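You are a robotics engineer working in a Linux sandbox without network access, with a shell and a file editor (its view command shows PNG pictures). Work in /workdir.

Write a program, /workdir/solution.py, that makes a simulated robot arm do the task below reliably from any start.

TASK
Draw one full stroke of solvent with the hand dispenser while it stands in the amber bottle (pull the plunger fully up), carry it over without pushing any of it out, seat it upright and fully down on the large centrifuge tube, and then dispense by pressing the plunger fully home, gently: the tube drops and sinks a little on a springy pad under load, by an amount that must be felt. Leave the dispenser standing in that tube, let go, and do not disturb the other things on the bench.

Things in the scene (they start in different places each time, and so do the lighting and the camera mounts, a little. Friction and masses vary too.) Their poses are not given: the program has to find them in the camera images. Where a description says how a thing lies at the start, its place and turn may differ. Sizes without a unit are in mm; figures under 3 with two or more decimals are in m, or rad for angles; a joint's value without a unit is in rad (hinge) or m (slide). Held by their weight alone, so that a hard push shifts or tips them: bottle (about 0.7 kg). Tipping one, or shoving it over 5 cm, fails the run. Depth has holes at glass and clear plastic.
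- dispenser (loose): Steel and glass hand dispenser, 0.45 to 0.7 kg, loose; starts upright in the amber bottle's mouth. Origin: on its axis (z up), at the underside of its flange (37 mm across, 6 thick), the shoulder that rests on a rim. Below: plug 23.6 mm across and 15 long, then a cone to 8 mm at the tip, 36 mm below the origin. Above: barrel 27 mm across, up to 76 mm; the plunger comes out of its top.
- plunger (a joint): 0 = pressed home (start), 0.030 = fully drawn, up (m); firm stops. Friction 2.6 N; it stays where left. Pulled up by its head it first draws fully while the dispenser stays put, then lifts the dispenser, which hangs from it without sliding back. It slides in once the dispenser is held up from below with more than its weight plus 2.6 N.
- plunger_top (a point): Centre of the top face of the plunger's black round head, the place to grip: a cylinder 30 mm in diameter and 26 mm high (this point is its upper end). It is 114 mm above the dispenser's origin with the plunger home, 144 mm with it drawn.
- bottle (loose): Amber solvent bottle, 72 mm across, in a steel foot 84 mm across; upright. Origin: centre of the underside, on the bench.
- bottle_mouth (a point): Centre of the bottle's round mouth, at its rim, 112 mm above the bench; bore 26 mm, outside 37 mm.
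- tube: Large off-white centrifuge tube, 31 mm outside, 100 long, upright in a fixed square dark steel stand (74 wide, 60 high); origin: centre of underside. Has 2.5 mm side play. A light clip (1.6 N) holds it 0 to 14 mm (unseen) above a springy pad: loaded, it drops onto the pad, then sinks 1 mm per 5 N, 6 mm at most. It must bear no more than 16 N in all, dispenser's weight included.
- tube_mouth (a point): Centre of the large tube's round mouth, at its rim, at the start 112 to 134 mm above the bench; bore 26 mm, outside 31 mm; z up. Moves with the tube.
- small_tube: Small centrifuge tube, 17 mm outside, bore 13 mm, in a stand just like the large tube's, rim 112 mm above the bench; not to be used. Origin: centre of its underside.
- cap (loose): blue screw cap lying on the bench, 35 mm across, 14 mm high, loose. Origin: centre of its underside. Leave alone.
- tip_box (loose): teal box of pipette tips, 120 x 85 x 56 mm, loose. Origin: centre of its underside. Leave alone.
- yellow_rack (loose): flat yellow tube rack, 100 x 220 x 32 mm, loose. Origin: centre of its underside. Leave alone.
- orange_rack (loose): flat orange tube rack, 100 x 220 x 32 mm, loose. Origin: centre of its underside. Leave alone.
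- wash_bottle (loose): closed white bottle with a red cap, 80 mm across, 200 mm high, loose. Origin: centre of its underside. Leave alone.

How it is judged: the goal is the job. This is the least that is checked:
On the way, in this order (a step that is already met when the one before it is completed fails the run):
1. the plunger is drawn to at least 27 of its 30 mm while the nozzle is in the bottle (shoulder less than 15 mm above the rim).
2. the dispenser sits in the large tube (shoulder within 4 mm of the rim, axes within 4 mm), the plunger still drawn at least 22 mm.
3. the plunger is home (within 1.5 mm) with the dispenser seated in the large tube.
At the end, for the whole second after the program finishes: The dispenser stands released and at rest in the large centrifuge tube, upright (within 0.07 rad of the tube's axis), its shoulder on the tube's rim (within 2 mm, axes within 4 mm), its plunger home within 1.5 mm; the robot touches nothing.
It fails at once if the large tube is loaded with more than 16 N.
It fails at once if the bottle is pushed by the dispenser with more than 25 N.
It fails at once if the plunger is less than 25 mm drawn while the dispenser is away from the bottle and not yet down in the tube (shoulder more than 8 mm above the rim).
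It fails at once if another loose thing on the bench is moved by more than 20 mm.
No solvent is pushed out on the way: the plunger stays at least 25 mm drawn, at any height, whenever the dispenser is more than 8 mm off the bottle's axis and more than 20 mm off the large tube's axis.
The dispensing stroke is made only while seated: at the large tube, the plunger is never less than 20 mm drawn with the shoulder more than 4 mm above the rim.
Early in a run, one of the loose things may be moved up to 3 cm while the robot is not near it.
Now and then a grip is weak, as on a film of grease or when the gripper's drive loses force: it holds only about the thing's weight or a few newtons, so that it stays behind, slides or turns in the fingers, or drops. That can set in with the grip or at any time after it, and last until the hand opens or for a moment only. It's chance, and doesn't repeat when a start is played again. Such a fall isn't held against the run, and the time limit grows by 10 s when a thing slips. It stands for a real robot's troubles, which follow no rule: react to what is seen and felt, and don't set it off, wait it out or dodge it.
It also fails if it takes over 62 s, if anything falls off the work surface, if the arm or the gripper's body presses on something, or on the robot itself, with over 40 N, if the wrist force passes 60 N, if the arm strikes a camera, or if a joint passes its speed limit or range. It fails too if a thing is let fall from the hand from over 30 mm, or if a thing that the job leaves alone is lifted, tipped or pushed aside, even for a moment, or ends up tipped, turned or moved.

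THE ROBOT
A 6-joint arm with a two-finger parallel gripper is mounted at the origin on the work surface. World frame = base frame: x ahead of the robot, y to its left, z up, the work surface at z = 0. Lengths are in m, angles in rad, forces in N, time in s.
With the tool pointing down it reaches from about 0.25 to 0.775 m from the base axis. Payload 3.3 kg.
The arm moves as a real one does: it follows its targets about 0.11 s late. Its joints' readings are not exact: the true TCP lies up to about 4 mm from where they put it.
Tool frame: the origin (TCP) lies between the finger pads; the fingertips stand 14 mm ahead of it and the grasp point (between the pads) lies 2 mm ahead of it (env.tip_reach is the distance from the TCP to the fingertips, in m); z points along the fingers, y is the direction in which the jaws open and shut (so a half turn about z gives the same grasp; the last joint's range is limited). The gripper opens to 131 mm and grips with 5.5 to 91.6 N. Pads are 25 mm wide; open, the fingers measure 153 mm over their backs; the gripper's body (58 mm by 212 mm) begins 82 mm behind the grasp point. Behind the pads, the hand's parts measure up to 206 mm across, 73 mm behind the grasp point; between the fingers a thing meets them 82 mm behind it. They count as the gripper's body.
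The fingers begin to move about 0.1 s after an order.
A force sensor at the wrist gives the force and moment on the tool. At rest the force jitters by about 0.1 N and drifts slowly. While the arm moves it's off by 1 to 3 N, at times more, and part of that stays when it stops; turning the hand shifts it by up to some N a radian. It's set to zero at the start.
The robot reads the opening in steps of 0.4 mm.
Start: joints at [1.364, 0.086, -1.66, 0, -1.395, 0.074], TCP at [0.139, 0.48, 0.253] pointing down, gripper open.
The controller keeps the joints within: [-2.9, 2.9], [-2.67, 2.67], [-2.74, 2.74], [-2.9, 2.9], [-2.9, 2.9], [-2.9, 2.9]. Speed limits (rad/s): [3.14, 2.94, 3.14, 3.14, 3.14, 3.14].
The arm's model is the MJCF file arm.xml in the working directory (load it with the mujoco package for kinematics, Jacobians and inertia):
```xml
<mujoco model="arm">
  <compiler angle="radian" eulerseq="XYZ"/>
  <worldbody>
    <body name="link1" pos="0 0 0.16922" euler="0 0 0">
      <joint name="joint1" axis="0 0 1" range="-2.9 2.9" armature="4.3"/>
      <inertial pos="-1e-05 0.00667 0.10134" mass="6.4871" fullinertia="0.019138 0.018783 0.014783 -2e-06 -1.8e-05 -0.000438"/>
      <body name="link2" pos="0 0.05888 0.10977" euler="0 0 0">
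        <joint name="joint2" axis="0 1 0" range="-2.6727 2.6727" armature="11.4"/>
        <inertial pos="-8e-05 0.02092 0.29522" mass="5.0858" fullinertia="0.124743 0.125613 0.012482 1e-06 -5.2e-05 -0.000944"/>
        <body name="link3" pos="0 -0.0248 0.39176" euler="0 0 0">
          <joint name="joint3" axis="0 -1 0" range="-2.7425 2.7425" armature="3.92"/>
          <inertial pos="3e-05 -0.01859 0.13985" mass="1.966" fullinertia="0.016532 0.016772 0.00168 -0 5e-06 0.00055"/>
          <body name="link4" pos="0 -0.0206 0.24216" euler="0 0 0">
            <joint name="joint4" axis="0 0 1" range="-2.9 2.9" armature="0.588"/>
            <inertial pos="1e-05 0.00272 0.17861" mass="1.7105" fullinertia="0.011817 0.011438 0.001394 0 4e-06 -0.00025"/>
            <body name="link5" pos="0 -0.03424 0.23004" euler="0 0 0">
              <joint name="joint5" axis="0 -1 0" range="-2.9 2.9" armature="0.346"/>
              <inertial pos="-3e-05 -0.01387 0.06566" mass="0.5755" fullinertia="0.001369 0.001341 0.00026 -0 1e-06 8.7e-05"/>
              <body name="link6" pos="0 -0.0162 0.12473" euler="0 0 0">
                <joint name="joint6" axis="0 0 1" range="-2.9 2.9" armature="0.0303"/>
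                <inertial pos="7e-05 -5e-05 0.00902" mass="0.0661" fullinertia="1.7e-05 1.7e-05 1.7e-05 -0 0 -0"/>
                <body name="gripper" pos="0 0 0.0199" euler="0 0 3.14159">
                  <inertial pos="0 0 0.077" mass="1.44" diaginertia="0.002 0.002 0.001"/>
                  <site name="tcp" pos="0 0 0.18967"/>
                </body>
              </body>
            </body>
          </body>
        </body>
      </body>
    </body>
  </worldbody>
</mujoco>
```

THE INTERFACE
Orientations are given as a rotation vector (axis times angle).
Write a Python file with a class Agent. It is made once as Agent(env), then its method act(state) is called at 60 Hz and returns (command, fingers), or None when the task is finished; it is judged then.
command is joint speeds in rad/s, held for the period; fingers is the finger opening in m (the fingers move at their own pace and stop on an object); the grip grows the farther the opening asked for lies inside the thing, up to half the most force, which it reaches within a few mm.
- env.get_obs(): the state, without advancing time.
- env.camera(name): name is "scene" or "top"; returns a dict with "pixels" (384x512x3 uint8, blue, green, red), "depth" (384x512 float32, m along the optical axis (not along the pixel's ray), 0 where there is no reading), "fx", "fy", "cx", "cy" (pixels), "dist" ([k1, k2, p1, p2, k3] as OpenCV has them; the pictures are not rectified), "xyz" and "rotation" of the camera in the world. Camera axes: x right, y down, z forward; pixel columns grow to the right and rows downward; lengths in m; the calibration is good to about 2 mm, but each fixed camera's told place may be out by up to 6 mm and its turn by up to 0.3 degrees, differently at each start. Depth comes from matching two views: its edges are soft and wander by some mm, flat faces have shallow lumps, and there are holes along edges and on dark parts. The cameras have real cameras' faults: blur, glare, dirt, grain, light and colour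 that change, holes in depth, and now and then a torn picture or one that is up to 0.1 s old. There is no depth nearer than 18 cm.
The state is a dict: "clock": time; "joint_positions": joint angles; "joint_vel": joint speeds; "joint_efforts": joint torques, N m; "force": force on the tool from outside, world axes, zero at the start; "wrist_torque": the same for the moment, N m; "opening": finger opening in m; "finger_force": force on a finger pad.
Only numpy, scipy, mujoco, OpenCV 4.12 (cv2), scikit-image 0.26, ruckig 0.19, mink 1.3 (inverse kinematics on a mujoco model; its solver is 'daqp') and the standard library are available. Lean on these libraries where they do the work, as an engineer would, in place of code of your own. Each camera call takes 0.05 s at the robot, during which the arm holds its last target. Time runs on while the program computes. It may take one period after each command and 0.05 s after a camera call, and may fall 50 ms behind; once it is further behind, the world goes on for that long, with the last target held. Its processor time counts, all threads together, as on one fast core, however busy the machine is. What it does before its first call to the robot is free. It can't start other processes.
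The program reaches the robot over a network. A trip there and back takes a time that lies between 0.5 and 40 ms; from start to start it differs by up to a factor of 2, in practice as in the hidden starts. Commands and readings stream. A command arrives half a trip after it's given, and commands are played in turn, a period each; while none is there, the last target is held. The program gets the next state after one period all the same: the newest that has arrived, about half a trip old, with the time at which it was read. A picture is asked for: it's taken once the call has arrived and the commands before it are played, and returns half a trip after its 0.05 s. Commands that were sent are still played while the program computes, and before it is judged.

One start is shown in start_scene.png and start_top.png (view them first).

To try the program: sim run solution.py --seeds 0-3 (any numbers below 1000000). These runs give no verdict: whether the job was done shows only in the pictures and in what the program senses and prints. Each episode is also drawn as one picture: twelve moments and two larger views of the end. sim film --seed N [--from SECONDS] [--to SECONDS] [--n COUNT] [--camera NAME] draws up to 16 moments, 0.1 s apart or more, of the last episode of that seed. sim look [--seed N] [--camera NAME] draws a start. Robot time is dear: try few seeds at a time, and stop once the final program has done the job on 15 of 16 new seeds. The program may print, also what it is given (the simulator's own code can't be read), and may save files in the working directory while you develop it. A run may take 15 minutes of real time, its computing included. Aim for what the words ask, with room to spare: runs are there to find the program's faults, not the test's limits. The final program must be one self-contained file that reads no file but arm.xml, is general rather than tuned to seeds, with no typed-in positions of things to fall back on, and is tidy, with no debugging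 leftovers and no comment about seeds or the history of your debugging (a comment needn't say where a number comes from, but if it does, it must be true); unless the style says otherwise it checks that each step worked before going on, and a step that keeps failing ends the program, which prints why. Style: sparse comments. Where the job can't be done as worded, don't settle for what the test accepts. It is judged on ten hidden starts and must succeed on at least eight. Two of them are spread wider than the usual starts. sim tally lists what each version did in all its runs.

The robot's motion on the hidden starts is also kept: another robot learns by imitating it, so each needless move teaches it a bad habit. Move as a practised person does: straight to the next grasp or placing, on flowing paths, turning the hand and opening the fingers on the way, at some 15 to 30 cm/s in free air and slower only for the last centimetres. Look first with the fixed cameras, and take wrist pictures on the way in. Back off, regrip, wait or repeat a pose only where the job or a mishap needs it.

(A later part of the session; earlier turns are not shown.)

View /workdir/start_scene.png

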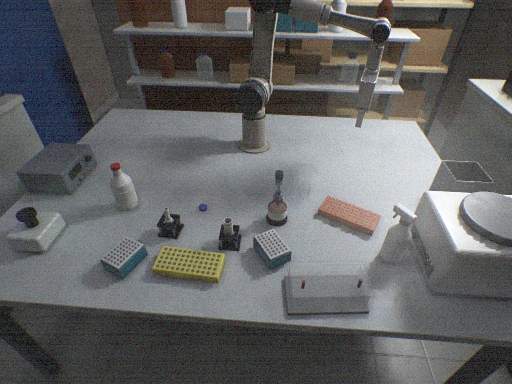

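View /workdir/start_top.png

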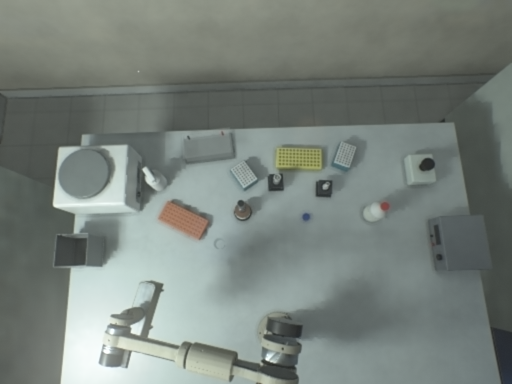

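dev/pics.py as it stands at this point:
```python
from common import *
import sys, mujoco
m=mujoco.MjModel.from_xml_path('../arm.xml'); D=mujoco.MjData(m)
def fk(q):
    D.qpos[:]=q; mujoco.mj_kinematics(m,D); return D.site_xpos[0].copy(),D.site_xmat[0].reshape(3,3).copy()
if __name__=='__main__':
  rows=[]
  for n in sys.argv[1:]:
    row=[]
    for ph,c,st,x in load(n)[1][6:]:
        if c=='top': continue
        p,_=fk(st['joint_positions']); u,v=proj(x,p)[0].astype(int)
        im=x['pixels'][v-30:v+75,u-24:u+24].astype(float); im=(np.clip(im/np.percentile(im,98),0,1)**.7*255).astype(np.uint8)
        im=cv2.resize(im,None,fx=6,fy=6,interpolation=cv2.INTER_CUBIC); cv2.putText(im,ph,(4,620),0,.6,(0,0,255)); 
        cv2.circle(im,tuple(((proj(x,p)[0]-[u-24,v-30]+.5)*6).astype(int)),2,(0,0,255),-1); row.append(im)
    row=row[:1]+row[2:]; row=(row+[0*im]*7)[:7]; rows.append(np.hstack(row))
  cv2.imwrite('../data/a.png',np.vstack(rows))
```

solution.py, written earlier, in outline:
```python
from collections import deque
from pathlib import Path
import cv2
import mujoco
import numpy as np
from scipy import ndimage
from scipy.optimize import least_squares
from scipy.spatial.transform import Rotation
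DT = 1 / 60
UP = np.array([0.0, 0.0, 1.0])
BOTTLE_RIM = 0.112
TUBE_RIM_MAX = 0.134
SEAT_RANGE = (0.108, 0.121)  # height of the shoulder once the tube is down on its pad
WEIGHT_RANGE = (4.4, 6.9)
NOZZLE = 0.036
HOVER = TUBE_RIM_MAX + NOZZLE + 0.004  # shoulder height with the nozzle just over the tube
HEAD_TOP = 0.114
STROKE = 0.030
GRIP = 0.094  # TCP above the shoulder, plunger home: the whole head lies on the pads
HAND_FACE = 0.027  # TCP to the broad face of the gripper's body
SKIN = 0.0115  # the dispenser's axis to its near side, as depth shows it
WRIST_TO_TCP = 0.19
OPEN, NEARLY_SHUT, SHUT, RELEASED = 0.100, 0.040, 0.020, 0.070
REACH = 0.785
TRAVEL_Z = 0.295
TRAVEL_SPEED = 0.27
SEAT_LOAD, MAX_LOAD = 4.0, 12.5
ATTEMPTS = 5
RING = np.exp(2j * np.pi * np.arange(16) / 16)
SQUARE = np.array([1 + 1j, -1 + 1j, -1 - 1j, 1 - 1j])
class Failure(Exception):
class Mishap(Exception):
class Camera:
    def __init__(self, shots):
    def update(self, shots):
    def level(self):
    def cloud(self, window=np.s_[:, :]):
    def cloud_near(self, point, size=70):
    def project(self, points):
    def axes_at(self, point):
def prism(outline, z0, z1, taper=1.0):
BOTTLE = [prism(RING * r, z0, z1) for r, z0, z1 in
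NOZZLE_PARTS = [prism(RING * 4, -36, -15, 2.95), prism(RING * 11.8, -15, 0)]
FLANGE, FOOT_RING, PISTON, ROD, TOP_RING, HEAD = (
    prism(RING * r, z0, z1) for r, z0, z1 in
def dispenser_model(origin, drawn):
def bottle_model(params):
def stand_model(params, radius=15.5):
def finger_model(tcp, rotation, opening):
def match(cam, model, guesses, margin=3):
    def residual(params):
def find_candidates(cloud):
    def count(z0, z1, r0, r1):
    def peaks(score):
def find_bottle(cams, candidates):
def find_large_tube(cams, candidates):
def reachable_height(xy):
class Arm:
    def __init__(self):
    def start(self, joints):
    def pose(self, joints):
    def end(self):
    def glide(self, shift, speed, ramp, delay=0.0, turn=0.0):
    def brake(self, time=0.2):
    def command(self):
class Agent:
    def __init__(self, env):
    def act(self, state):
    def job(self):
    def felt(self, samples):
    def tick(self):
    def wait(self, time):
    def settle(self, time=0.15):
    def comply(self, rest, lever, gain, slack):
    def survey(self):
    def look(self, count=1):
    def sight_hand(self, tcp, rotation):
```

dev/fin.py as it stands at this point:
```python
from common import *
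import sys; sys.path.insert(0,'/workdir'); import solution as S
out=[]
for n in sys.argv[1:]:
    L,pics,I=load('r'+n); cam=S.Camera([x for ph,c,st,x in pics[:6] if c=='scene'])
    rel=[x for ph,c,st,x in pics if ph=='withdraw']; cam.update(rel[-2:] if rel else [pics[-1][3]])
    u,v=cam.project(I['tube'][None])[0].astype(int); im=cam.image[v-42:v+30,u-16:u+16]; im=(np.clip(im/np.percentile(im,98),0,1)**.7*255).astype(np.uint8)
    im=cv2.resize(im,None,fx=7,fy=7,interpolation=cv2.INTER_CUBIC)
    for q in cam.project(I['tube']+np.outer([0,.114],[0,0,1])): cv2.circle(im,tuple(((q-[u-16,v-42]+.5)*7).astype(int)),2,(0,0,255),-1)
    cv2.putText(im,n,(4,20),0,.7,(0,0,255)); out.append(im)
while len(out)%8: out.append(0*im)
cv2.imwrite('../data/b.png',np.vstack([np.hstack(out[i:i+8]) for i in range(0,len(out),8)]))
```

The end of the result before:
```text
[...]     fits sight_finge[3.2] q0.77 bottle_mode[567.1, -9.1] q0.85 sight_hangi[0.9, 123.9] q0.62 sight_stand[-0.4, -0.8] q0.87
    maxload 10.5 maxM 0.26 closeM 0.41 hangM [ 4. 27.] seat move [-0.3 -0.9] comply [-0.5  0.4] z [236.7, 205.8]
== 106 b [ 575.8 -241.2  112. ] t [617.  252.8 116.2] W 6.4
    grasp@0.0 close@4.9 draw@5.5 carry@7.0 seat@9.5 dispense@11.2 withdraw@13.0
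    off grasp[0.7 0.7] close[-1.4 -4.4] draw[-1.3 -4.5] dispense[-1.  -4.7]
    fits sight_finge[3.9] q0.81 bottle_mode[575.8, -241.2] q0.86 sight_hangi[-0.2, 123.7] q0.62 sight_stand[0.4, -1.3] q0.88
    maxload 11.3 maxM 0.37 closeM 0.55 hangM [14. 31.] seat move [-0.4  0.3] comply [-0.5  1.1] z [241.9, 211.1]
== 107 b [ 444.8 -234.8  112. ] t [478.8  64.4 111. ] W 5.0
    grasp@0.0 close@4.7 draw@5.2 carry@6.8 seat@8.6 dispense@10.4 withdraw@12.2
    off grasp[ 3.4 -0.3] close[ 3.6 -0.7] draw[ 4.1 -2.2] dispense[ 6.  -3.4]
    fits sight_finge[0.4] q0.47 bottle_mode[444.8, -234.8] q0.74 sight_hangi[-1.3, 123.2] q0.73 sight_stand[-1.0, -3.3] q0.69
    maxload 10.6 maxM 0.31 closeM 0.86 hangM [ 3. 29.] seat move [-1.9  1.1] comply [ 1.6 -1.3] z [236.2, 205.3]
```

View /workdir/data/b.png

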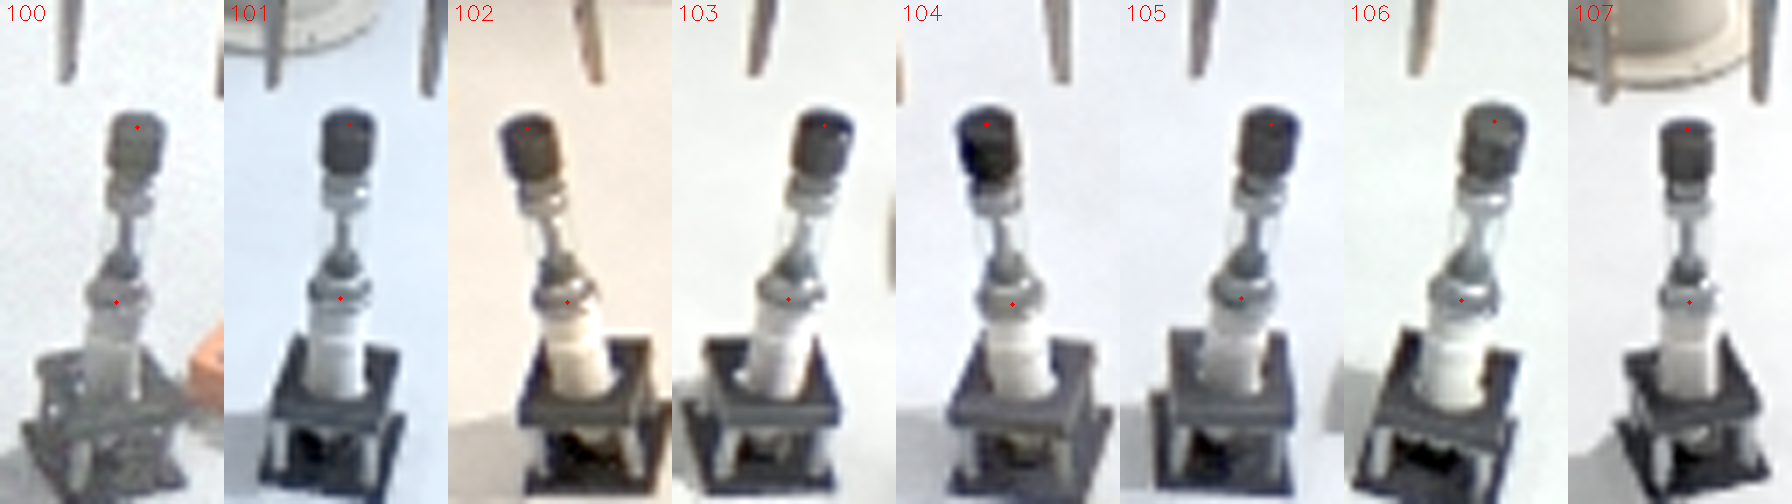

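```bash
cd /workdir/dev; python plot.py r107:3:13 r100:4:14; cat > t8.py <<'E'
from pics import *
import sys,time; sys.path.insert(0,'/workdir'); import solution as S
np.set_printoptions(precision=1,suppress=True)
for n in range(100,108):
    L,pics,I=load(f'r{n}'); a=S.Agent(None); a.cam=S.Camera([x for ph,c,st,x in pics[:6] if c=='scene'])
    ph,c,st,x=[p for p in pics if p[0]=='seat'][0]; a.cam.update([x]); tcp,R=fk(st['joint_positions']); tcp[2]-=.004
    a.offset=[e for e in I['ev'] if e[0]=='seat'][0][3].copy(); o=[a.offset*1000]; a.sight_hand(tcp,R); o+=[a.offset*1000]; a.sight_hanging(tcp); print(n,*o,a.offset*1000, [m[1][:2] for m in I['M'][:4]])
E
python t8.py
```

View /workdir/data/a.png

```text
100 [-1.3  0.7  0. ] [1.7 0.3 0. ] [5.5 1.  0. ] [[582.4, -249.3], [584.6, -258.5], [495.5, 276.0], [495.7, 263.3]]
101 [4.9 1.1 0. ] [4.6 1.1 0. ] [ 4.7 -1.1  0. ] [[618.7, -242.1], [612.3, -244.0], [508.7, 96.9], [502.2, 96.2]]
102 [-1.1 -6.4  0. ] [-1.7 -6.6 -0. ] [-2.  -5.8 -0. ] [[523.6, 25.2], [527.3, 29.6], [544.4, -259.3], [549.6, -254.1]]
103 [-2.4 -5.3 -0. ] [-0.3 -5.8  0. ] [-0.3 -7.9  0. ] [[478.4, -373.9], [479.4, -367.4], [506.5, 343.3], [506.2, 350.5]]
104 [3.1 1.6 0. ] [ 1.5  1.1 -0. ] [ 1.3  1.8 -0. ] [[491.7, 266.4], [486.6, 262.4], [621.0, -107.3], [618.8, -109.3]]
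105 [-3.3 -6.3  0. ] [-3.8 -6.2 -0. ] [-3.2 -5.5 -0. ] [[567.2, -9.2], [574.6, -2.6], [547.9, 263.4], [558.1, 268.2]]
106 [-1.3 -4.5 -0. ] [-0.9 -4.5  0. ] [-1.  -4.8  0. ] [[575.8, -241.1], [574.3, -242.6], [616.3, 254.7], [616.3, 249.4]]
107 [ 4.1 -2.2  0. ] [ 5.7 -2.1  0. ] [ 5.8 -3.5  0. ] [[444.1, -234.5], [437.3, -234.0], [478.8, 64.4], [471.9, 64.9]]
```

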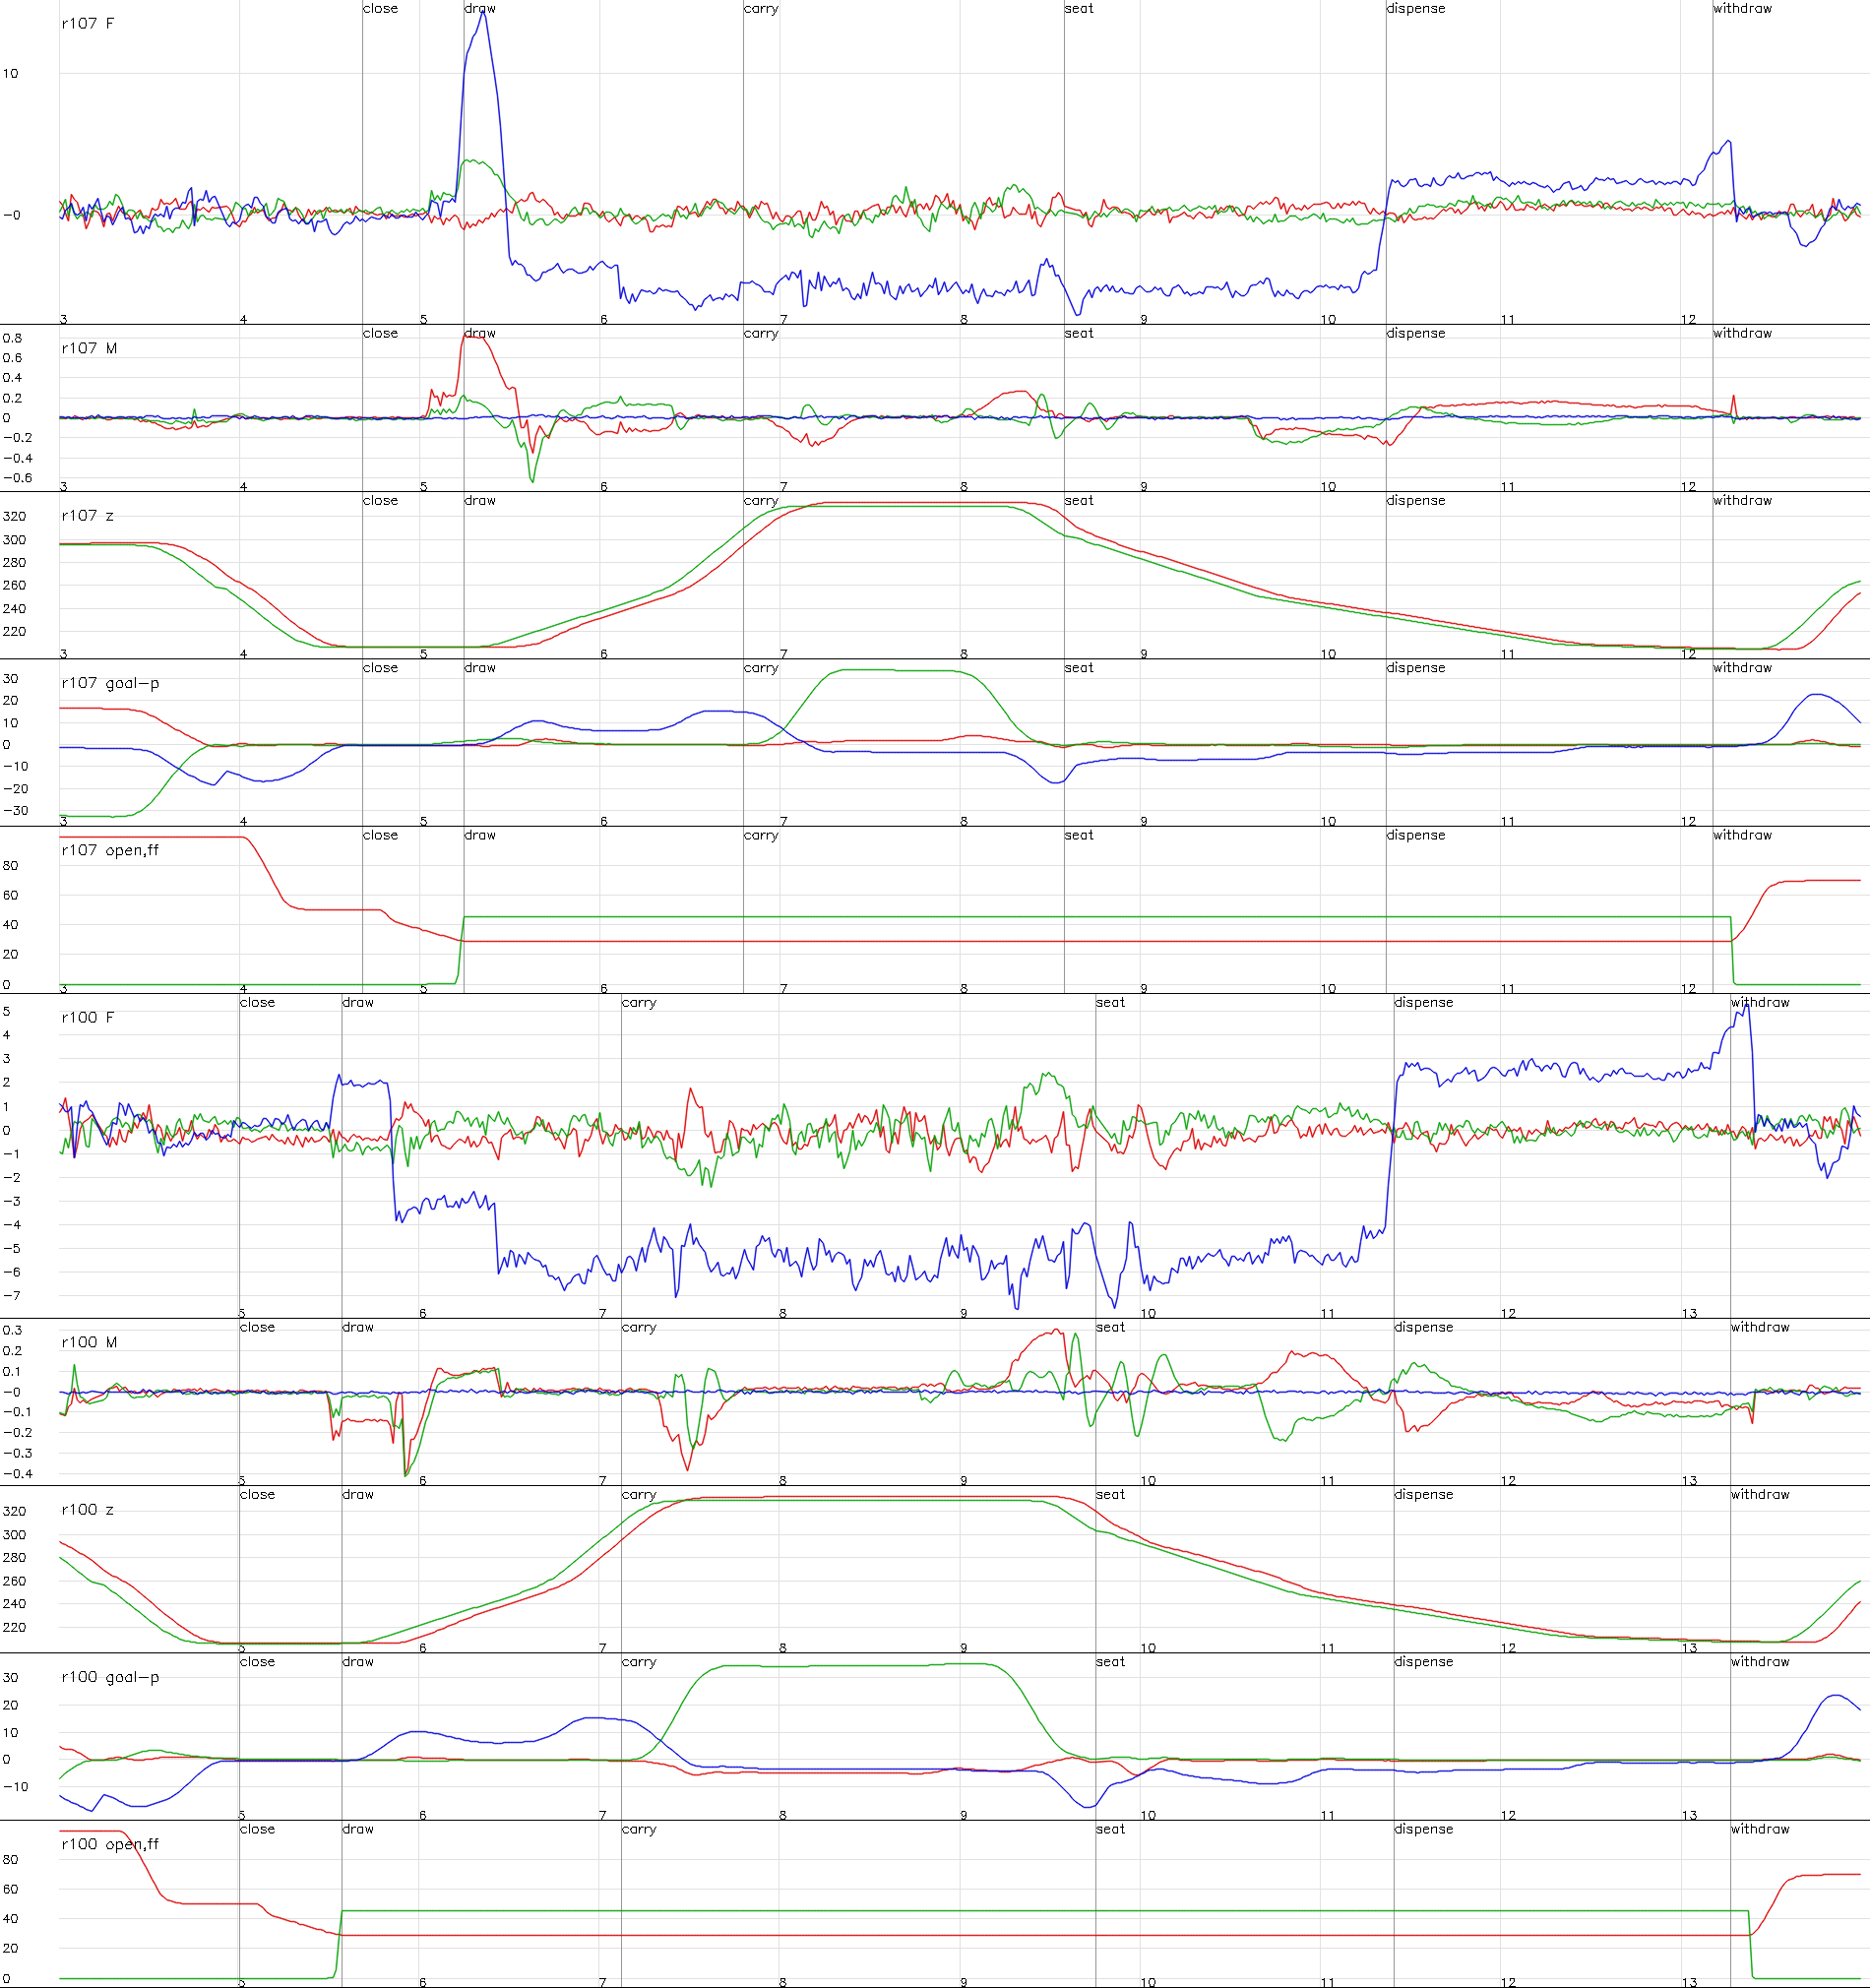

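```bash
cd /workdir/dev; cat > t9.py <<'E'
from pics import *
import sys,time; sys.path.insert(0,'/workdir'); import solution as S
np.set_printoptions(precision=1,suppress=True); out=[]
for n in [3,12,15,11]+list(range(100,108)):
    L,pics,I=load(f'r{n}'); a=S.Agent(None); a.cam=S.Camera([x for ph,c,st,x in pics[:6] if c=='scene'])
    ph,c,st,x=[p for p in pics if p[0]=='grasp'][0]; a.cam.update([x]); tcp,R=fk(st['joint_positions']); tcp[2]-=.003
    off=[e for e in I['ev'] if e[0]=='close'][0][3]
    cl=[l for l in L if l['phase']=='close']; hit=[(round(l['opening']*1000,1),np.sign(l['wrist_torque'][0]).item()) for l in cl if np.linalg.norm(l['wrist_torque'][:2]-cl[0]['wrist_torque'][:2])>.1][:1]
    print(n,hit,'maxFz %.1f'%max(l['force'][2] for l in L if l['phase'] in('close','draw')),(cl[0]['goal'][:2]-cl[0]['p'][:2])*1000,I['M'][6])
    u,v=a.cam.project(tcp[None])[0].astype(int); im=a.cam.image[v-26:v+20,u-25:u+25]; im=(np.clip(im/np.percentile(im,98),0,1)**.7*255).astype(np.uint8)
    im=cv2.resize(im,None,fx=10,fy=10,interpolation=cv2.INTER_CUBIC)
    for part in S.finger_model(tcp+off,R,st['opening'])[::2]: cv2.polylines(im,[cv2.convexHull(((a.cam.project(part)-[u-25,v-26]+.5)*10).astype(np.int32))],True,(0,0,255))
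    cv2.putText(im,str(n),(4,20),0,.7,(0,0,255)); out.append(im)
cv2.imwrite('../data/b.png',np.vstack([np.hstack(out[i:i+4]) for i in range(0,len(out),4)]))
E
python t9.py
```

View /workdir/data/b.png

```text
3 [(33.9, 1.0)] maxFz 4.2 [-0.2 -0.3] ('sight_fingers', [2.4], 0.48, 7)
12 [(31.3, 1.0)] maxFz 1.3 [-0.2  0.6] ('sight_fingers', [-0.0], 0.64, 4)
15 [(30.2, 1.0)] maxFz 1.6 [-0.4  0.2] ('sight_fingers', [-2.7], 0.72, 8)
11 [(32.0, 1.0)] maxFz 1.9 [-0.4  0.1] ('sight_fingers', [5.5], 0.67, 7)
100 [(30.2, -1.0)] maxFz 2.4 [-0.1  0.3] ('sight_fingers', [3.7], 0.64, 7)
101 [(31.3, 1.0)] maxFz 6.7 [-0.2 -0. ] ('sight_fingers', [0.2], 0.73, 4)
102 [(30.9, 1.0)] maxFz 1.1 [-0.2  0.2] ('sight_fingers', [4.0], 0.75, 2)
103 [] maxFz 0.4 [0.1 0.5] ('sight_fingers', [0.9], 0.71, 6)
104 [(32.0, 1.0)] maxFz 1.7 [-0.1 -0.3] ('sight_fingers', [-0.3], 0.64, 6)
105 [(30.2, -1.0)] maxFz 1.3 [-0.2  0.2] ('sight_fingers', [3.2], 0.77, 7)
106 [(29.8, 1.0)] maxFz 0.9 [-0.1  0.3] ('sight_fingers', [3.9], 0.81, 3)
107 [(35.1, 1.0)] maxFz 14.5 [-0.3 -0. ] ('sight_fingers', [0.4], 0.47, 4)
```

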